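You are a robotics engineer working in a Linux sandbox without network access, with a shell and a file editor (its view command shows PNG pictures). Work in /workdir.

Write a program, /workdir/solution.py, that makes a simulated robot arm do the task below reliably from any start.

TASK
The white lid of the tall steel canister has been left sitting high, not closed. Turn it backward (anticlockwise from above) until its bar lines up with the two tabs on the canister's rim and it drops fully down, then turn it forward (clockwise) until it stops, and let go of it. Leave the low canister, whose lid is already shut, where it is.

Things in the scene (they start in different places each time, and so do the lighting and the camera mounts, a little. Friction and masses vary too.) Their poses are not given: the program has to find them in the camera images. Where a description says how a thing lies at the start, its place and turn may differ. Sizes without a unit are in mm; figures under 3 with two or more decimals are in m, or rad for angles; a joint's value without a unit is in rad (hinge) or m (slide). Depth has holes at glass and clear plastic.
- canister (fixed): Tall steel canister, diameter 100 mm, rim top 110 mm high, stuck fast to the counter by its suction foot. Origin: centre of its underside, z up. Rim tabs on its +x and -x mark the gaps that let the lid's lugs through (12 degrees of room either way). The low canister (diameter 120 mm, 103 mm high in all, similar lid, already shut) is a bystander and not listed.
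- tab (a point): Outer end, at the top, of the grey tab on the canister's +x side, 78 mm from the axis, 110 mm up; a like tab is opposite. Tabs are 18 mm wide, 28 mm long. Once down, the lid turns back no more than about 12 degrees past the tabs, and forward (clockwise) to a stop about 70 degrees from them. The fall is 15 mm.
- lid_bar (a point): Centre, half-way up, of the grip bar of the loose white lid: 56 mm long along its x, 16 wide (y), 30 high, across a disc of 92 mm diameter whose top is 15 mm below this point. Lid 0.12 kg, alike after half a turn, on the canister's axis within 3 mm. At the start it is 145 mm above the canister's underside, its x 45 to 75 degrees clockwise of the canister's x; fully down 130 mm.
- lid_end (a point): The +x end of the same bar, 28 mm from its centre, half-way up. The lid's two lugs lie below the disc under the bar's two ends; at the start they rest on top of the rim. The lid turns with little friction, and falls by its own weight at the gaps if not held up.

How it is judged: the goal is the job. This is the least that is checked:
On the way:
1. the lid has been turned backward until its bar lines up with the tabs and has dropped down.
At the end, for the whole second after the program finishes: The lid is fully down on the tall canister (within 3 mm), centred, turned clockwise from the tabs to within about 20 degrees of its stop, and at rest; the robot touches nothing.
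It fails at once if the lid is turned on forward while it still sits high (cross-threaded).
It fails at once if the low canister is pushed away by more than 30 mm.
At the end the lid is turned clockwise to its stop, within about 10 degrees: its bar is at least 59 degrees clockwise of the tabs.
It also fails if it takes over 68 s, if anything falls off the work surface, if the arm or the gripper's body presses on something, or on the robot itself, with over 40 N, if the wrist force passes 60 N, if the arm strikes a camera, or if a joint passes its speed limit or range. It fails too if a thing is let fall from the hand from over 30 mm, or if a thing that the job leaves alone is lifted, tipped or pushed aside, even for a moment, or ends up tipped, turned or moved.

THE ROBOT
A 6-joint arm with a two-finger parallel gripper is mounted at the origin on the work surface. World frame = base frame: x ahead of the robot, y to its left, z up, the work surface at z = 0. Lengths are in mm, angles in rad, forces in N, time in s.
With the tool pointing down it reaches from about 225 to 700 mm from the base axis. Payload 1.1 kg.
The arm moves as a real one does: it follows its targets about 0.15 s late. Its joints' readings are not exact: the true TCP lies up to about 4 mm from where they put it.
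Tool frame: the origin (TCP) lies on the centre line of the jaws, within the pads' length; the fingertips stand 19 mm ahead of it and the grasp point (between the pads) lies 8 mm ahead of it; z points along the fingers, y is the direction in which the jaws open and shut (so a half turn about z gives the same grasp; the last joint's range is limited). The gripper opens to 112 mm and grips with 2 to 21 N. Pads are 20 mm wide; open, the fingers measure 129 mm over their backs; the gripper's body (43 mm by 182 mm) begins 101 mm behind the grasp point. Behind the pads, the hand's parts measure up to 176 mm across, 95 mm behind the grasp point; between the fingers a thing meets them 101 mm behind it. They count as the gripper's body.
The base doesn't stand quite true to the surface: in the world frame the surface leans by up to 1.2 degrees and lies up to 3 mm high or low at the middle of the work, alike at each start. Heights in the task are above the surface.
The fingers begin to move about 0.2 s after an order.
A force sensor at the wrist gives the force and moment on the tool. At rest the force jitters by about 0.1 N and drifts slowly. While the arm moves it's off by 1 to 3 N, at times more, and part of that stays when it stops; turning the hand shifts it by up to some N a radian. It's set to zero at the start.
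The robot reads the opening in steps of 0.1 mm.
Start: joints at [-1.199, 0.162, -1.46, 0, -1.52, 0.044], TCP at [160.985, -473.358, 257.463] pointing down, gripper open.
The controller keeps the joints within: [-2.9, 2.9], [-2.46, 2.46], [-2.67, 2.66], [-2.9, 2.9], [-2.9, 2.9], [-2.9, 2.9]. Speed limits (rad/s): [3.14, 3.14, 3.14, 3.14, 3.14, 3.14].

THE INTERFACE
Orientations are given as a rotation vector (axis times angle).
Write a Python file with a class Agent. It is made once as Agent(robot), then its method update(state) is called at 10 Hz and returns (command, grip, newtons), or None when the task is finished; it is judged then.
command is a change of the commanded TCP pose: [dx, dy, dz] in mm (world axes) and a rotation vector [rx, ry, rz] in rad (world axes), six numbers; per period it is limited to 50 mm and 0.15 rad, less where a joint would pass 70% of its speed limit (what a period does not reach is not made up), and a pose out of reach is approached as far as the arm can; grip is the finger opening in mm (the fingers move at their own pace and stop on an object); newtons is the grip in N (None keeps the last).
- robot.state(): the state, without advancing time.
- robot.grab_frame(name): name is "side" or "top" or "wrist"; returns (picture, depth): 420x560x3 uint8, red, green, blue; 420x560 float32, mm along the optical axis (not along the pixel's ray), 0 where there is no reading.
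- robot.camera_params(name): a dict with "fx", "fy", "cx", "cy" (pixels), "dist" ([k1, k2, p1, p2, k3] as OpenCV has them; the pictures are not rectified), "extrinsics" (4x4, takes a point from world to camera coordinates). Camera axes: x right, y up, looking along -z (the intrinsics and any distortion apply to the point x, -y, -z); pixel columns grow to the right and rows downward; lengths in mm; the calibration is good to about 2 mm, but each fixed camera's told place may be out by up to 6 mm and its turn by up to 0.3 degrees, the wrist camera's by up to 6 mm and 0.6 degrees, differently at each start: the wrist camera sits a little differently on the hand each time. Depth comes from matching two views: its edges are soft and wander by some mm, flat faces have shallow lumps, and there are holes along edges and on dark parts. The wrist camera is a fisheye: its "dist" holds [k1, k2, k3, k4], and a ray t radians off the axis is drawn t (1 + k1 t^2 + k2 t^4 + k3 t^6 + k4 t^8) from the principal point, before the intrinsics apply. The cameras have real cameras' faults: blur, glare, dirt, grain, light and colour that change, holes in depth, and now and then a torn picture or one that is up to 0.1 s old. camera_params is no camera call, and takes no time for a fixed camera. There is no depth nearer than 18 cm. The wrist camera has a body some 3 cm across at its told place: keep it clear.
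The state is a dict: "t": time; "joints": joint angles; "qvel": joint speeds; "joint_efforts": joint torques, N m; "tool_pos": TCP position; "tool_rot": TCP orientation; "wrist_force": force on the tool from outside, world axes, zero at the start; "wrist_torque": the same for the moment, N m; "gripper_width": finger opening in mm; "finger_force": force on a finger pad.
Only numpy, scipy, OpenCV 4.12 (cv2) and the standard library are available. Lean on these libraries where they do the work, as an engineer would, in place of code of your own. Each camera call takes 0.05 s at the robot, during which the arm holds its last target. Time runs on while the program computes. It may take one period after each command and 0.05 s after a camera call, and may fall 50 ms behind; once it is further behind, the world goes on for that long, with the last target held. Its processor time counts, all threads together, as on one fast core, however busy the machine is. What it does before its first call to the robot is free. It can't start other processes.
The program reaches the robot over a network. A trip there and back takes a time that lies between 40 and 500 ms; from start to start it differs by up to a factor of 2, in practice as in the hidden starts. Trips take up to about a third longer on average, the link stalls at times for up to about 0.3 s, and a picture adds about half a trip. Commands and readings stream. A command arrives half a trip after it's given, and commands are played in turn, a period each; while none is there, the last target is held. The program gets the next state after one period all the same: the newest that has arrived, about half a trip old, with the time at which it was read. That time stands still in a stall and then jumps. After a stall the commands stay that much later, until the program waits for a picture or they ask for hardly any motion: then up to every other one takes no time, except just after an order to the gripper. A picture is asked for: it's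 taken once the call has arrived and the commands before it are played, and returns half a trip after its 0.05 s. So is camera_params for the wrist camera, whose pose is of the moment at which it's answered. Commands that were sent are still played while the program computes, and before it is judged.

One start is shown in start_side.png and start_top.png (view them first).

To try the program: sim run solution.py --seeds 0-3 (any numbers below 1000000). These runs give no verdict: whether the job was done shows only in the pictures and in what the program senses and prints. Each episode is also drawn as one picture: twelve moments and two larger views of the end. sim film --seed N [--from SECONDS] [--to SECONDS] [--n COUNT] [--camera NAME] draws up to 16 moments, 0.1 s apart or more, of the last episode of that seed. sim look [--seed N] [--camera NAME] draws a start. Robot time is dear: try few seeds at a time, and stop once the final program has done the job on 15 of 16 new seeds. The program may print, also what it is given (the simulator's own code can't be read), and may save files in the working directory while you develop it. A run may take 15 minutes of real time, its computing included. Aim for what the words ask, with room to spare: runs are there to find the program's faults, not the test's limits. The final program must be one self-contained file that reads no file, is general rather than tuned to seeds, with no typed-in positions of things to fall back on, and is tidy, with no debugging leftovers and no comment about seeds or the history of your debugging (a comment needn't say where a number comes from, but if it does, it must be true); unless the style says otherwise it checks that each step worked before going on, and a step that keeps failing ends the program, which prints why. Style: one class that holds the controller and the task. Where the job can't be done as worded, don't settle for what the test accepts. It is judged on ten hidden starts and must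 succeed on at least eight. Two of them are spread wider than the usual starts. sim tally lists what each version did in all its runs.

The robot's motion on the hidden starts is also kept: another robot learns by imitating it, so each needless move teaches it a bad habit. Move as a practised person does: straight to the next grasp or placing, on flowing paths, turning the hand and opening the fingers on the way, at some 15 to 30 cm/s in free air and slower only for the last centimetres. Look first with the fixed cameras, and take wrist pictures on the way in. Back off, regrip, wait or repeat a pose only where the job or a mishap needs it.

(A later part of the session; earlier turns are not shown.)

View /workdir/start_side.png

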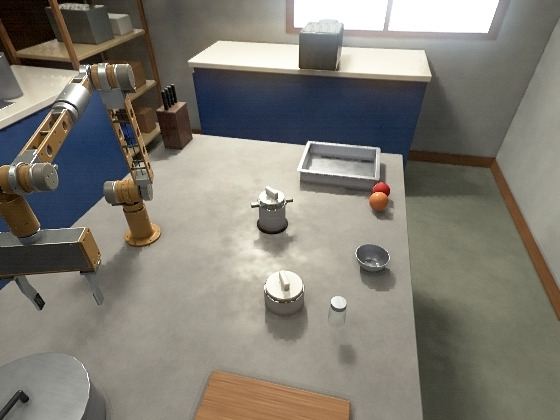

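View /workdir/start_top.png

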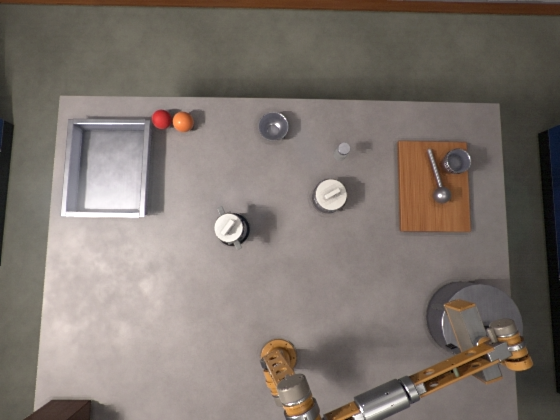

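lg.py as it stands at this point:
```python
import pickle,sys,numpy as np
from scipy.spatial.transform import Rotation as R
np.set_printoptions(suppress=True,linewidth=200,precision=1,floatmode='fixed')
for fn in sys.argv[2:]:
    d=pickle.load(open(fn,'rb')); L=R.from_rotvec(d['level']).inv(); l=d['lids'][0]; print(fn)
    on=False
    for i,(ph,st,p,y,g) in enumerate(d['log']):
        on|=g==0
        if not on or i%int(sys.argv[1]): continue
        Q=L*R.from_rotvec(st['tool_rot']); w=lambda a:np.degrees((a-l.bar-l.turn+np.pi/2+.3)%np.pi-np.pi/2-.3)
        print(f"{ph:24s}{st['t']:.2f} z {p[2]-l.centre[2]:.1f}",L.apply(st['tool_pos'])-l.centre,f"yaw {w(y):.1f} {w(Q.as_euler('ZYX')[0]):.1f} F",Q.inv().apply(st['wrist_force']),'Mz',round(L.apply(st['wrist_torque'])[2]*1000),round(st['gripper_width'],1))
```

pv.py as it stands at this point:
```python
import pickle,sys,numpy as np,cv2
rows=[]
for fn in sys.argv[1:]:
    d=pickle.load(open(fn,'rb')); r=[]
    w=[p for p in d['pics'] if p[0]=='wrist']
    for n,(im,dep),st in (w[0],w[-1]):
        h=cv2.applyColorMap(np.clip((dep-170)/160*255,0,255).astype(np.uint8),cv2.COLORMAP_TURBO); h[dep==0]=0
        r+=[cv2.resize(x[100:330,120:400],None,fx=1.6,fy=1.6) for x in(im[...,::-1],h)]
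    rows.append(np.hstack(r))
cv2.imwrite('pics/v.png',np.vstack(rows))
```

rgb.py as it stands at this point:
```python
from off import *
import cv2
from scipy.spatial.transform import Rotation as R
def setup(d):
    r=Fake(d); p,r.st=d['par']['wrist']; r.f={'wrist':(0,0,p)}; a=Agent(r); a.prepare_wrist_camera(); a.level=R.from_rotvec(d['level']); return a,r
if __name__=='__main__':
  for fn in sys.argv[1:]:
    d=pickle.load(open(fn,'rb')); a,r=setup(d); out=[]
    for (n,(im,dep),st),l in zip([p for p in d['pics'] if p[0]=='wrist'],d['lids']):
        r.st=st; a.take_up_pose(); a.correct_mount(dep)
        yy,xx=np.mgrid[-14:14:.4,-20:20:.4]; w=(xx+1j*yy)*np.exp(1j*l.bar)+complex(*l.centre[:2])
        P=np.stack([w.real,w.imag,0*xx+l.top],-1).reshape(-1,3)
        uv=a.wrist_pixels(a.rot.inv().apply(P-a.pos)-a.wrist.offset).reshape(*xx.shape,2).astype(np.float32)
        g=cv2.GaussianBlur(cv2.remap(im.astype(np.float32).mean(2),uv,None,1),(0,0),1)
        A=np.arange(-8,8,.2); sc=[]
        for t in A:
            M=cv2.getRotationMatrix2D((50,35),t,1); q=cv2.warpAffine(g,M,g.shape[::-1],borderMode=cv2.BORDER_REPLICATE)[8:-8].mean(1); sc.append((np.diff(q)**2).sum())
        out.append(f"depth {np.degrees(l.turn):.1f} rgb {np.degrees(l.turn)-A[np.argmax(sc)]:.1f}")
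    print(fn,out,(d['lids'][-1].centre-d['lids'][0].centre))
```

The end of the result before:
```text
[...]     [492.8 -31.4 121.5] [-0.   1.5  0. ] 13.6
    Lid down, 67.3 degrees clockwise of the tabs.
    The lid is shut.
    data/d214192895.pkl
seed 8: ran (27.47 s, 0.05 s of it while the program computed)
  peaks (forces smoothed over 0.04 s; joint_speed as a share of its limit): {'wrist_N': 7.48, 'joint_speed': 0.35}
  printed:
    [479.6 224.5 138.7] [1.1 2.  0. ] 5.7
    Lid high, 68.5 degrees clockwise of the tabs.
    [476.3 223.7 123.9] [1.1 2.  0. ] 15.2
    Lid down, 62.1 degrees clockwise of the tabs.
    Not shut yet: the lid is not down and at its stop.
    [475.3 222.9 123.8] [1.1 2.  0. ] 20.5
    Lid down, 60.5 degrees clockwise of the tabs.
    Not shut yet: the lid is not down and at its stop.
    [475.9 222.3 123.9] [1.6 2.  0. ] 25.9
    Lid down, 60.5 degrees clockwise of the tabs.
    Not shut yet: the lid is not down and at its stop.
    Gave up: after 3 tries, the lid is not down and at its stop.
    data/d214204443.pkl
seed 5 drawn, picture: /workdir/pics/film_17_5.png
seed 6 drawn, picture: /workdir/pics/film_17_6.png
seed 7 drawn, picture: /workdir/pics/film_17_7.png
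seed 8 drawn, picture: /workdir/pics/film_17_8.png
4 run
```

```bash
cd /workdir; python3 - <<'E'
s=open('rgb.py').read()
s=s.replace("M=cv2.getRotationMatrix2D((50,35),t,1);","M=cv2.getRotationMatrix2D((50,35),t,1);").replace("g=cv2.GaussianBlur(cv2.remap(im.astype(np.float32).mean(2),uv,None,1),(0,0),1)","g=cv2.GaussianBlur(cv2.remap(im.astype(np.float32).mean(2),uv,None,1),(0,0),2)").replace("borderMode=","flags=cv2.INTER_LANCZOS4,borderMode=").replace("[8:-8].mean(1)","[8:-8,5:-5].mean(1)")
s=s.replace("""print(fn,out,(d['lids'][-1].centre-d['lids'][0].centre))""","""l0=d['lids'][0]; z=complex(*(d['lids'][-1].centre-l0.centre)[:2]); ty=Agent.half_wrap(l0.bar+l0.turn); z*=np.exp(-1j*ty); print(fn,out,'shift in tab frame',np.round(z,1),'tabs',round(np.degrees(ty)))""")
open('rgb.py','w').write(s)
E
python3 rgb.py data/d2*.pkl; python3 lg.py 1 data/d214204443.pkl | sed -n 25,150p; python3 pv.py data/d214204443.pkl data/d214203549.pkl data/d214194437.pkl data/d214192895.pkl
```

View /workdir/pics/v.png

```text
data/d214089816.pkl ['depth 62.8 rgb 62.8', 'depth 67.3 rgb 67.1'] shift in tab frame (1-1.3j) tabs 7
data/d214090239.pkl ['depth 62.6 rgb 62.4', 'depth 67.6 rgb 67.2'] shift in tab frame (-0.5-0.3j) tabs -33
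data/d214090461.pkl ['depth 61.9 rgb 61.5', 'depth 63.2 rgb 63.4'] shift in tab frame (3.1-0.6j) tabs -18
data/d214091287.pkl ['depth 65.3 rgb 66.1', 'depth 65.3 rgb 66.3'] shift in tab frame (-0.1-1j) tabs 36
data/d214192895.pkl ['depth 67.7 rgb 67.7', 'depth 67.3 rgb 67.5'] shift in tab frame (-0.2-0.3j) tabs -22
data/d214194437.pkl ['depth 75.1 rgb 75.5', 'depth 67.6 rgb 67.2'] shift in tab frame (-0.3+0.2j) tabs -10
data/d214203549.pkl ['depth 61.9 rgb 61.5', 'depth 62.8 rgb 63.4', 'depth 60.8 rgb 60.8', 'depth 60.7 rgb 61.1'] shift in tab frame (-2.5-0.8j) tabs -18
data/d214204443.pkl ['depth 68.5 rgb 70.1', 'depth 62.1 rgb 62.7', 'depth 60.5 rgb 60.9', 'depth 60.5 rgb 60.9'] shift in tab frame (-4.2-0.6j) tabs 23
close_lid/move          8.94 z 29.0 [-0.5 -0.3 29.2] yaw -4.5 -51.7 F [ 4.7 -1.7 -0.8] Mz -80 16.0
close_lid/move          9.05 z 29.0 [-0.8 -0.4 29.2] yaw -1.4 -45.1 F [ 4.8 -1.4 -1.4] Mz -84 16.0
close_lid/move          9.13 z 29.0 [-0.9 -0.6 29.2] yaw -0.2 -39.9 F [ 5.9 -0.2 -1.3] Mz -88 16.0
close_lid/move          9.18 z 29.0 [-1.0 -0.7 29.2] yaw 0.0 -36.8 F [ 5.4 -0.6 -0.9] Mz -86 16.0
lower/move              9.28 z 28.9 [-1.3 -1.3 29.2] yaw 0.0 -30.7 F [ 5.8 -1.3 -1.9] Mz -91 16.0
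lower/move              9.44 z 27.7 [-1.2 -1.2 29.2] yaw 0.0 -22.1 F [ 6.8  0.1 -0.3] Mz -92 16.0
lower/move              9.55 z 25.0 [-1.1 -1.2 29.2] yaw 0.0 -16.0 F [ 6.5 -0.0 -1.3] Mz -102 16.0
lower/move              9.66 z 21.3 [-1.1 -1.1 29.0] yaw 0.0 -9.9 F [ 7.4  1.1 -0.5] Mz -78 16.0
lower/move              9.76 z 17.7 [-1.4 -0.5 27.6] yaw 0.0 -4.8 F [8.5 0.4 0.7] Mz -69 16.0
lower/move              9.86 z 15.0 [-1.1 -0.4 27.4] yaw 0.0 -1.9 F [8.3 1.1 0.8] Mz -54 16.0
lower/move              9.94 z 13.8 [-0.9 -0.3 27.4] yaw 0.0 -0.6 F [8.8 1.3 0.8] Mz -68 16.0
lower/move              10.04 z 13.7 [-0.9 -0.3 27.4] yaw 0.0 -0.1 F [8.4 1.2 1.2] Mz -75 16.0
wait_until/hold         10.16 z 13.7 [-0.6 -0.2 27.4] yaw 0.0 0.1 F [8.1 1.1 1.0] Mz -57 16.0
wait_until/hold         10.25 z 13.7 [-0.0  0.1 27.1] yaw 0.0 0.1 F [8.6 1.3 0.7] Mz -56 16.0
wait_until/hold         10.35 z 13.7 [ 0.1  0.2 25.0] yaw 0.0 0.1 F [8.7 1.4 0.9] Mz -64 16.0
wait_until/hold         10.46 z 13.7 [ 0.1  0.1 21.2] yaw 0.0 0.1 F [8.3 1.1 1.1] Mz -66 16.0
wait_until/hold         10.56 z 13.7 [ 0.0 -0.0 17.8] yaw 0.0 0.1 F [8.2 1.2 1.0] Mz -68 16.0
turn_to_stop/move       10.62 z 13.7 [-0.0 -0.1 16.0] yaw -0.2 0.0 F [8.5 1.3 0.8] Mz -57 16.0
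turn_to_stop/move       10.72 z 13.7 [-0.0 -0.1 14.4] yaw -1.5 0.0 F [8.3 1.2 0.0] Mz -76 16.0
turn_to_stop/move       10.82 z 13.7 [-0.0 -0.1 14.4] yaw -4.6 0.0 F [8.3 1.3 0.1] Mz -52 16.0
turn_to_stop/move       10.96 z 13.7 [-0.0 -0.1 14.4] yaw -9.7 0.0 F [ 8.5  1.4 -0.5] Mz -68 16.0
turn_to_stop/move       11.02 z 13.7 [-0.0 -0.1 14.4] yaw -15.9 0.0 F [ 8.6  1.2 -0.6] Mz -66 16.0
turn_to_stop/move       11.02 z 13.7 [-0.0 -0.1 14.4] yaw -22.3 0.0 F [ 8.6  1.2 -0.6] Mz -66 16.0
turn_to_stop/move       11.22 z 13.7 [-0.0 -0.1 14.3] yaw -28.6 -0.0 F [ 8.5  1.1 -1.0] Mz -57 16.0
turn_to_stop/move       11.25 z 13.7 [-0.0 -0.1 14.3] yaw -35.0 0.0 F [ 8.5  1.2 -1.2] Mz -68 16.0
turn_to_stop/move       11.35 z 13.7 [-0.0 -0.0 14.3] yaw -41.4 -0.0 F [ 8.4  1.2 -1.3] Mz -63 16.0
turn_to_stop/move       11.53 z 13.7 [ 0.5 -0.0 14.2] yaw -47.7 -1.0 F [ 8.9  1.8 -1.6] Mz -35 16.0
turn_to_stop/move       11.66 z 13.7 [ 1.3 -0.2 14.2] yaw -54.1 -4.0 F [ 8.9  1.8 -1.9] Mz -20 16.0
turn_to_stop/move       11.76 z 13.7 [ 2.0 -0.9 14.3] yaw -60.3 -8.3 F [ 8.5  0.8 -2.7] Mz -45 16.0
turn_to_stop/move       11.86 z 13.7 [ 2.7 -1.6 14.3] yaw -65.4 -13.9 F [ 8.0 -0.5 -2.2] Mz -21 16.0
turn_to_stop/move       11.96 z 13.7 [ 2.2 -1.4 14.3] yaw -68.5 -19.9 F [ 8.0 -0.3 -2.0] Mz -50 16.0
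turn_to_stop/move       12.07 z 13.7 [ 2.5 -1.7 14.3] yaw -69.8 -26.8 F [ 7.4 -0.4 -1.4] Mz -32 16.0
turn_to_stop/move       12.17 z 13.7 [ 2.6 -1.8 14.3] yaw -70.0 -33.1 F [ 5.7 -1.2 -2.6] Mz -17 16.0
wait_until/hold         12.27 z 13.7 [ 2.6 -1.8 14.3] yaw -70.0 -39.5 F [ 5.9 -1.1 -2.5] Mz -36 16.0
wait_until/hold         12.37 z 13.7 [ 2.5 -1.8 14.3] yaw -70.0 -45.9 F [ 5.2 -1.2 -2.5] Mz -14 16.0
wait_until/hold         12.47 z 13.7 [ 2.4 -1.9 14.3] yaw -70.0 -52.2 F [ 5.2 -1.8 -3.0] Mz -21 16.0
wait_until/hold         12.50 z 13.7 [ 2.4 -1.9 14.3] yaw -70.0 -54.3 F [ 4.7 -1.6 -2.3] Mz -37 16.0
wait_until/hold         12.60 z 13.7 [ 2.0 -2.1 14.2] yaw -70.0 -60.2 F [ 3.8 -1.1 -1.5] Mz -18 16.0
wait_until/hold         12.76 z 13.7 [ 2.9 -1.6 14.4] yaw -70.0 -66.8 F [ 3.3 -2.3 -2.4] Mz 17 16.0
let_go/hold             12.85 z 13.7 [ 2.9 -1.4 14.3] yaw -70.0 -68.5 F [ 3.6 -1.6 -1.9] Mz 244 16.1
let_go/hold             12.95 z 13.7 [ 2.8 -1.3 14.3] yaw -70.0 -69.4 F [ 3.3 -2.3 -1.2] Mz 234 16.4
let_go/hold             13.07 z 13.7 [ 2.7 -1.2 14.3] yaw -70.0 -69.8 F [ 4.1 -3.2 -1.2] Mz 285 16.4
let_go/move             13.13 z 14.1 [ 2.6 -1.2 14.3] yaw -70.0 -69.9 F [ 3.9 -3.6 -1.0] Mz 271 16.4
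let_go/move             13.20 z 17.2 [ 2.6 -1.2 14.3] yaw -70.0 -70.0 F [ 3.9 -4.2 -0.8] Mz 264 16.6
let_go/move             13.37 z 24.8 [ 2.2 -0.8 14.4] yaw -70.0 -70.1 F [ 4.7 -4.6 -1.2] Mz 240 16.6
let_go/move             13.46 z 36.9 [ 1.7 -0.3 14.4] yaw -70.0 -70.0 F [ 4.6 -4.8 -1.1] Mz 231 16.6
let_go/move             13.53 z 51.7 [ 1.3  0.0 14.3] yaw -70.0 -70.0 F [ 5.1 -4.9 -1.0] Mz 221 16.6
let_go/move             13.68 z 66.5 [-7.1  1.6 11.0] yaw -70.0 -70.5 F [ 2.1 -1.2  0.7] Mz -39 26.8
let_go/move             13.78 z 78.6 [-6.1  2.3 10.6] yaw -70.0 -70.4 F [ 2.0 -1.3 -0.2] Mz -35 39.7
let_go/move             13.80 z 86.2 [-5.7  2.5 10.6] yaw -70.0 -70.4 F [ 2.6 -2.7  0.3] Mz -38 42.9
let_go/move             13.90 z 89.3 [-6.2  2.9 10.6] yaw -70.0 -70.3 F [ 1.6 -1.6 -0.1] Mz -38 47.4
let_go/move             14.07 z 89.7 [-5.3  1.6 12.8] yaw -70.0 -70.0 F [ 1.4 -0.9  0.6] Mz -43 48.0
look/hold               14.10 z 89.7 [-4.8  1.3 14.9] yaw -70.0 -70.0 F [ 1.3 -1.2  1.0] Mz -33 48.0
look/hold               14.18 z 89.7 [-3.3  1.0 23.2] yaw -70.0 -70.0 F [ 2.3 -1.5 -0.0] Mz -45 48.0
close_lid/grasp         14.38 z 89.1 [-0.7  0.5 51.1] yaw -69.9 -70.0 F [ 1.7 -2.0 -0.2] Mz -27 48.0
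close_lid/grasp         15.34 z 86.8 [ 0.0 -0.1 89.5] yaw -69.4 -70.0 F [ 2.0 -1.3  0.2] Mz -44 48.0
close_lid/grasp         15.43 z 80.9 [ 0.0 -0.1 89.6] yaw -68.3 -70.0 F [ 2.0 -1.3  0.3] Mz -39 48.0
close_lid/grasp         15.53 z 71.2 [ 0.0 -0.1 89.6] yaw -66.6 -70.0 F [ 2.1 -1.3  0.3] Mz -41 48.0
close_lid/grasp         15.62 z 58.7 [ 0.0 -0.1 89.7] yaw -64.8 -70.0 F [ 2.2 -1.2  0.2] Mz -37 48.0
close_lid/grasp         15.72 z 45.0 [ 0.0 -0.1 89.7] yaw -63.4 -70.0 F [ 2.1 -1.3  0.3] Mz -49 48.0
close_lid/grasp         15.82 z 32.4 [ 0.1 -0.0 89.7] yaw -62.5 -70.0 F [ 2.2 -1.3  0.2] Mz -41 48.0
close_lid/grasp         15.94 z 22.8 [ 0.1 -0.1 89.8] yaw -62.2 -69.9 F [ 2.2 -1.3 -0.0] Mz -42 48.0
close_lid/grasp         16.03 z 16.9 [ 0.4  0.1 89.7] yaw -62.1 -69.6 F [ 2.3 -1.1 -0.1] Mz -44 48.0
close_lid/grasp         16.13 z 14.5 [ 1.0  0.3 86.6] yaw -62.1 -68.9 F [ 2.2 -1.3  0.1] Mz -23 48.0
close_lid/grasp         16.24 z 14.3 [ 0.6 -0.1 79.4] yaw -62.1 -67.7 F [ 2.8 -1.1 -0.5] Mz -25 48.0
wait_until/hold         16.34 z 14.3 [-0.6 -0.7 69.6] yaw -62.1 -66.2 F [ 2.8 -1.8 -0.3] Mz -36 48.0
wait_until/hold         16.44 z 14.3 [-2.5 -1.4 56.7] yaw -62.1 -64.6 F [ 2.4 -1.4  0.1] Mz -42 48.0
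wait_until/hold         16.54 z 14.3 [-3.1 -1.4 43.0] yaw -62.1 -63.3 F [ 2.7 -1.3  0.4] Mz -45 48.0
wait_until/hold         16.64 z 14.3 [-3.3 -1.3 31.1] yaw -62.1 -62.5 F [ 2.8 -1.2  0.6] Mz -50 48.0
wait_until/hold         16.74 z 14.3 [-3.4 -1.2 22.4] yaw -62.1 -62.2 F [ 3.0 -1.7  0.1] Mz -36 48.0
wait_until/hold         16.83 z 14.3 [-3.4 -1.1 17.7] yaw -62.1 -62.1 F [ 3.2 -1.2  0.2] Mz -41 48.0
wait_until/hold         16.93 z 14.3 [-3.3 -0.9 15.5] yaw -62.1 -62.1 F [ 2.7 -1.6 -0.2] Mz -61 44.4
wait_until/hold         17.01 z 14.3 [-3.2 -0.8 15.0] yaw -62.1 -62.0 F [ 3.0 -1.3 -0.1] Mz -49 35.6
wait_until/hold         17.11 z 14.3 [-3.1 -0.7 14.8] yaw -62.1 -62.0 F [ 3.0 -1.4 -0.2] Mz -40 22.5
turn_to_stop/move       17.24 z 14.3 [-2.2 -0.1 14.8] yaw -62.1 -62.0 F [ 3.2 -1.3 -0.7] Mz -39 16.0
turn_to_stop/move       17.33 z 14.3 [-2.2 -0.1 14.8] yaw -62.4 -62.0 F [ 3.0 -1.4 -0.5] Mz -39 16.0
turn_to_stop/move       17.43 z 14.3 [-2.2 -0.1 14.8] yaw -63.2 -62.0 F [ 3.1 -1.5 -0.5] Mz -63 16.0
turn_to_stop/move       17.47 z 14.3 [-2.2 -0.1 14.9] yaw -64.5 -62.0 F [ 3.2 -1.5 -0.3] Mz -41 16.0
turn_to_stop/move       17.53 z 14.3 [-2.4 -0.2 14.8] yaw -66.0 -61.9 F [ 3.0 -1.6 -0.1] Mz -56 16.0
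turn_to_stop/move       17.75 z 14.3 [-2.5 -0.3 14.8] yaw -67.5 -62.0 F [ 3.4 -2.2 -0.3] Mz -30 16.0
turn_to_stop/move       17.80 z 14.3 [-2.6 -0.3 14.8] yaw -68.8 -62.0 F [ 3.3 -2.5 -0.4] Mz 1 16.0
turn_to_stop/move       17.90 z 14.3 [-2.6 -0.3 14.8] yaw -69.6 -62.0 F [ 3.3 -2.7 -0.4] Mz -9 16.0
turn_to_stop/move       18.02 z 14.3 [-2.6 -0.3 14.8] yaw -69.9 -62.1 F [ 3.6 -2.9 -0.4] Mz 17 16.0
turn_to_stop/move       18.13 z 14.3 [-2.5 -0.3 14.9] yaw -69.9 -62.5 F [ 3.7 -3.3 -0.2] Mz 59 16.1
wait_until/hold         18.25 z 14.3 [-2.3 -0.1 15.0] yaw -69.9 -63.5 F [ 4.0 -4.4 -0.3] Mz 74 16.1
let_go/hold             18.34 z 14.3 [-2.0  0.1 15.1] yaw -69.9 -64.6 F [ 3.8 -5.5 -0.3] Mz 147 16.1
let_go/hold             18.43 z 14.3 [-1.7  0.3 15.2] yaw -69.9 -65.8 F [ 4.4 -6.8 -0.7] Mz 203 16.1
let_go/hold             18.49 z 14.3 [-1.6  0.4 15.3] yaw -69.9 -66.7 F [ 3.8 -7.0 -1.3] Mz 199 16.3
let_go/move             18.65 z 14.6 [-1.4  0.7 15.4] yaw -69.9 -68.5 F [ 3.8 -8.0 -1.6] Mz 248 16.6
let_go/move             18.74 z 17.8 [-1.3  0.8 15.5] yaw -69.9 -69.2 F [ 3.4 -7.9 -1.4] Mz 230 16.6
let_go/move             18.81 z 25.4 [-1.3  0.8 15.6] yaw -69.9 -69.5 F [ 3.6 -7.9 -1.6] Mz 231 16.7
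let_go/move             18.91 z 37.4 [-1.3  0.9 15.6] yaw -69.9 -69.6 F [ 3.1 -7.8 -1.4] Mz 222 16.7
let_go/move             18.98 z 52.3 [-1.3  0.9 15.6] yaw -69.9 -69.7 F [ 3.1 -7.9 -1.7] Mz 240 16.7
let_go/move             19.11 z 67.1 [-5.9 -1.9 13.3] yaw -69.9 -70.2 F [ 1.9 -0.7 -0.3] Mz -43 27.1
let_go/move             19.21 z 79.2 [-6.3 -2.0 12.9] yaw -69.9 -70.1 F [ 1.9 -1.0  0.1] Mz -35 40.0
let_go/move             19.32 z 86.8 [-4.4 -1.3 13.0] yaw -69.9 -70.0 F [ 2.5 -1.3  0.2] Mz -26 47.2
let_go/move             19.45 z 89.9 [-5.4 -1.4 13.6] yaw -69.9 -70.0 F [ 2.3 -1.2 -0.1] Mz -34 48.0
let_go/move             19.55 z 90.3 [-5.2 -1.2 19.0] yaw -69.9 -69.9 F [ 2.4 -1.6  1.1] Mz -49 48.0
look/hold               19.62 z 90.3 [-4.6 -1.0 26.0] yaw -69.9 -69.9 F [ 0.5 -1.3  0.1] Mz -29 48.0
look/hold               19.72 z 90.3 [-3.8 -0.7 39.6] yaw -69.9 -69.9 F [ 1.3 -1.6 -1.0] Mz -50 48.0
close_lid/grasp         19.82 z 89.9 [-3.3 -0.5 54.8] yaw -69.9 -69.9 F [ 2.0 -0.9 -0.4] Mz -42 48.0
close_lid/grasp         20.73 z 87.5 [-3.2 -0.8 90.3] yaw -69.3 -69.9 F [ 2.2 -1.2  0.1] Mz -36 48.0
close_lid/grasp         20.82 z 81.6 [-3.2 -0.8 90.4] yaw -67.9 -69.9 F [ 2.3 -1.0  0.1] Mz -37 48.0
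close_lid/grasp         20.94 z 71.8 [-3.2 -0.8 90.5] yaw -65.9 -69.9 F [ 2.2 -1.3  0.1] Mz -28 48.0
close_lid/grasp         20.99 z 59.1 [-3.2 -0.8 90.5] yaw -63.8 -69.9 F [ 2.1 -1.1  0.1] Mz -47 48.0
close_lid/grasp         21.07 z 45.3 [-3.2 -0.8 90.5] yaw -62.1 -69.9 F [ 2.1 -1.1  0.0] Mz -43 48.0
close_lid/grasp         21.23 z 32.5 [-3.3 -0.8 90.5] yaw -61.0 -69.9 F [ 2.2 -1.2 -0.0] Mz -36 48.0
close_lid/grasp         21.31 z 22.8 [-3.2 -0.8 90.5] yaw -60.6 -69.8 F [ 2.1 -1.1 -0.0] Mz -47 48.0
close_lid/grasp         21.40 z 16.8 [-3.0 -0.6 90.4] yaw -60.5 -69.4 F [ 2.2 -1.2 -0.3] Mz -49 48.0
close_lid/grasp         21.54 z 14.4 [-2.4 -0.5 83.9] yaw -60.5 -67.8 F [ 2.0 -1.3 -0.6] Mz -25 48.0
close_lid/grasp         21.63 z 14.2 [-3.0 -1.0 75.8] yaw -60.5 -66.2 F [ 2.3 -1.1  0.0] Mz -48 48.0
wait_until/hold         21.72 z 14.2 [-3.8 -1.5 66.9] yaw -60.5 -64.7 F [ 2.0 -0.6 -0.1] Mz -38 48.0
wait_until/hold         21.82 z 14.2 [-3.3 -1.5 54.9] yaw -60.5 -63.1 F [ 2.9 -1.5 -0.1] Mz -54 48.0
wait_until/hold         21.92 z 14.2 [-3.6 -2.0 41.3] yaw -60.5 -61.7 F [ 2.3 -0.9  0.2] Mz -40 48.0
wait_until/hold         22.05 z 14.2 [-4.2 -2.5 27.1] yaw -60.5 -60.9 F [ 3.7 -1.3  0.7] Mz -47 48.0
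wait_until/hold         22.13 z 14.2 [-3.9 -2.2 22.1] yaw -60.5 -60.6 F [ 2.9 -1.2  0.4] Mz -36 48.0
wait_until/hold         22.23 z 14.2 [-3.9 -2.1 17.6] yaw -60.5 -60.5 F [ 2.8 -0.9  0.1] Mz -53 48.0
wait_until/hold         22.31 z 14.2 [-4.0 -1.9 15.8] yaw -60.5 -60.5 F [ 3.3 -1.4  0.2] Mz -42 46.5
wait_until/hold         22.41 z 14.2 [-4.0 -1.7 14.9] yaw -60.5 -60.5 F [ 3.0 -1.4  0.1] Mz -56 35.6
wait_until/hold         22.52 z 14.2 [-4.0 -1.5 14.7] yaw -60.5 -60.5 F [ 3.0 -1.5  0.1] Mz -42 20.3
turn_to_stop/move       22.64 z 14.2 [-2.8 -0.6 14.8] yaw -60.5 -60.4 F [ 3.9 -1.5 -0.5] Mz -46 16.0
turn_to_stop/move       22.74 z 14.2 [-2.9 -0.6 14.8] yaw -60.9 -60.4 F [ 3.4 -2.0 -0.5] Mz -34 16.0
turn_to_stop/move       22.83 z 14.2 [-3.0 -0.6 14.8] yaw -61.9 -60.4 F [ 3.5 -2.4  0.0] Mz -16 16.0
turn_to_stop/move       22.94 z 14.2 [-3.1 -0.6 14.8] yaw -63.4 -60.4 F [ 3.7 -3.3  0.1] Mz -13 16.0
turn_to_stop/move       23.04 z 14.2 [-3.2 -0.6 14.8] yaw -65.2 -60.4 F [ 3.6 -3.8  0.4] Mz -3 16.0
turn_to_stop/move       23.08 z 14.2 [-3.2 -0.6 14.8] yaw -67.1 -60.4 F [ 3.6 -3.9  0.0] Mz -1 16.0
```

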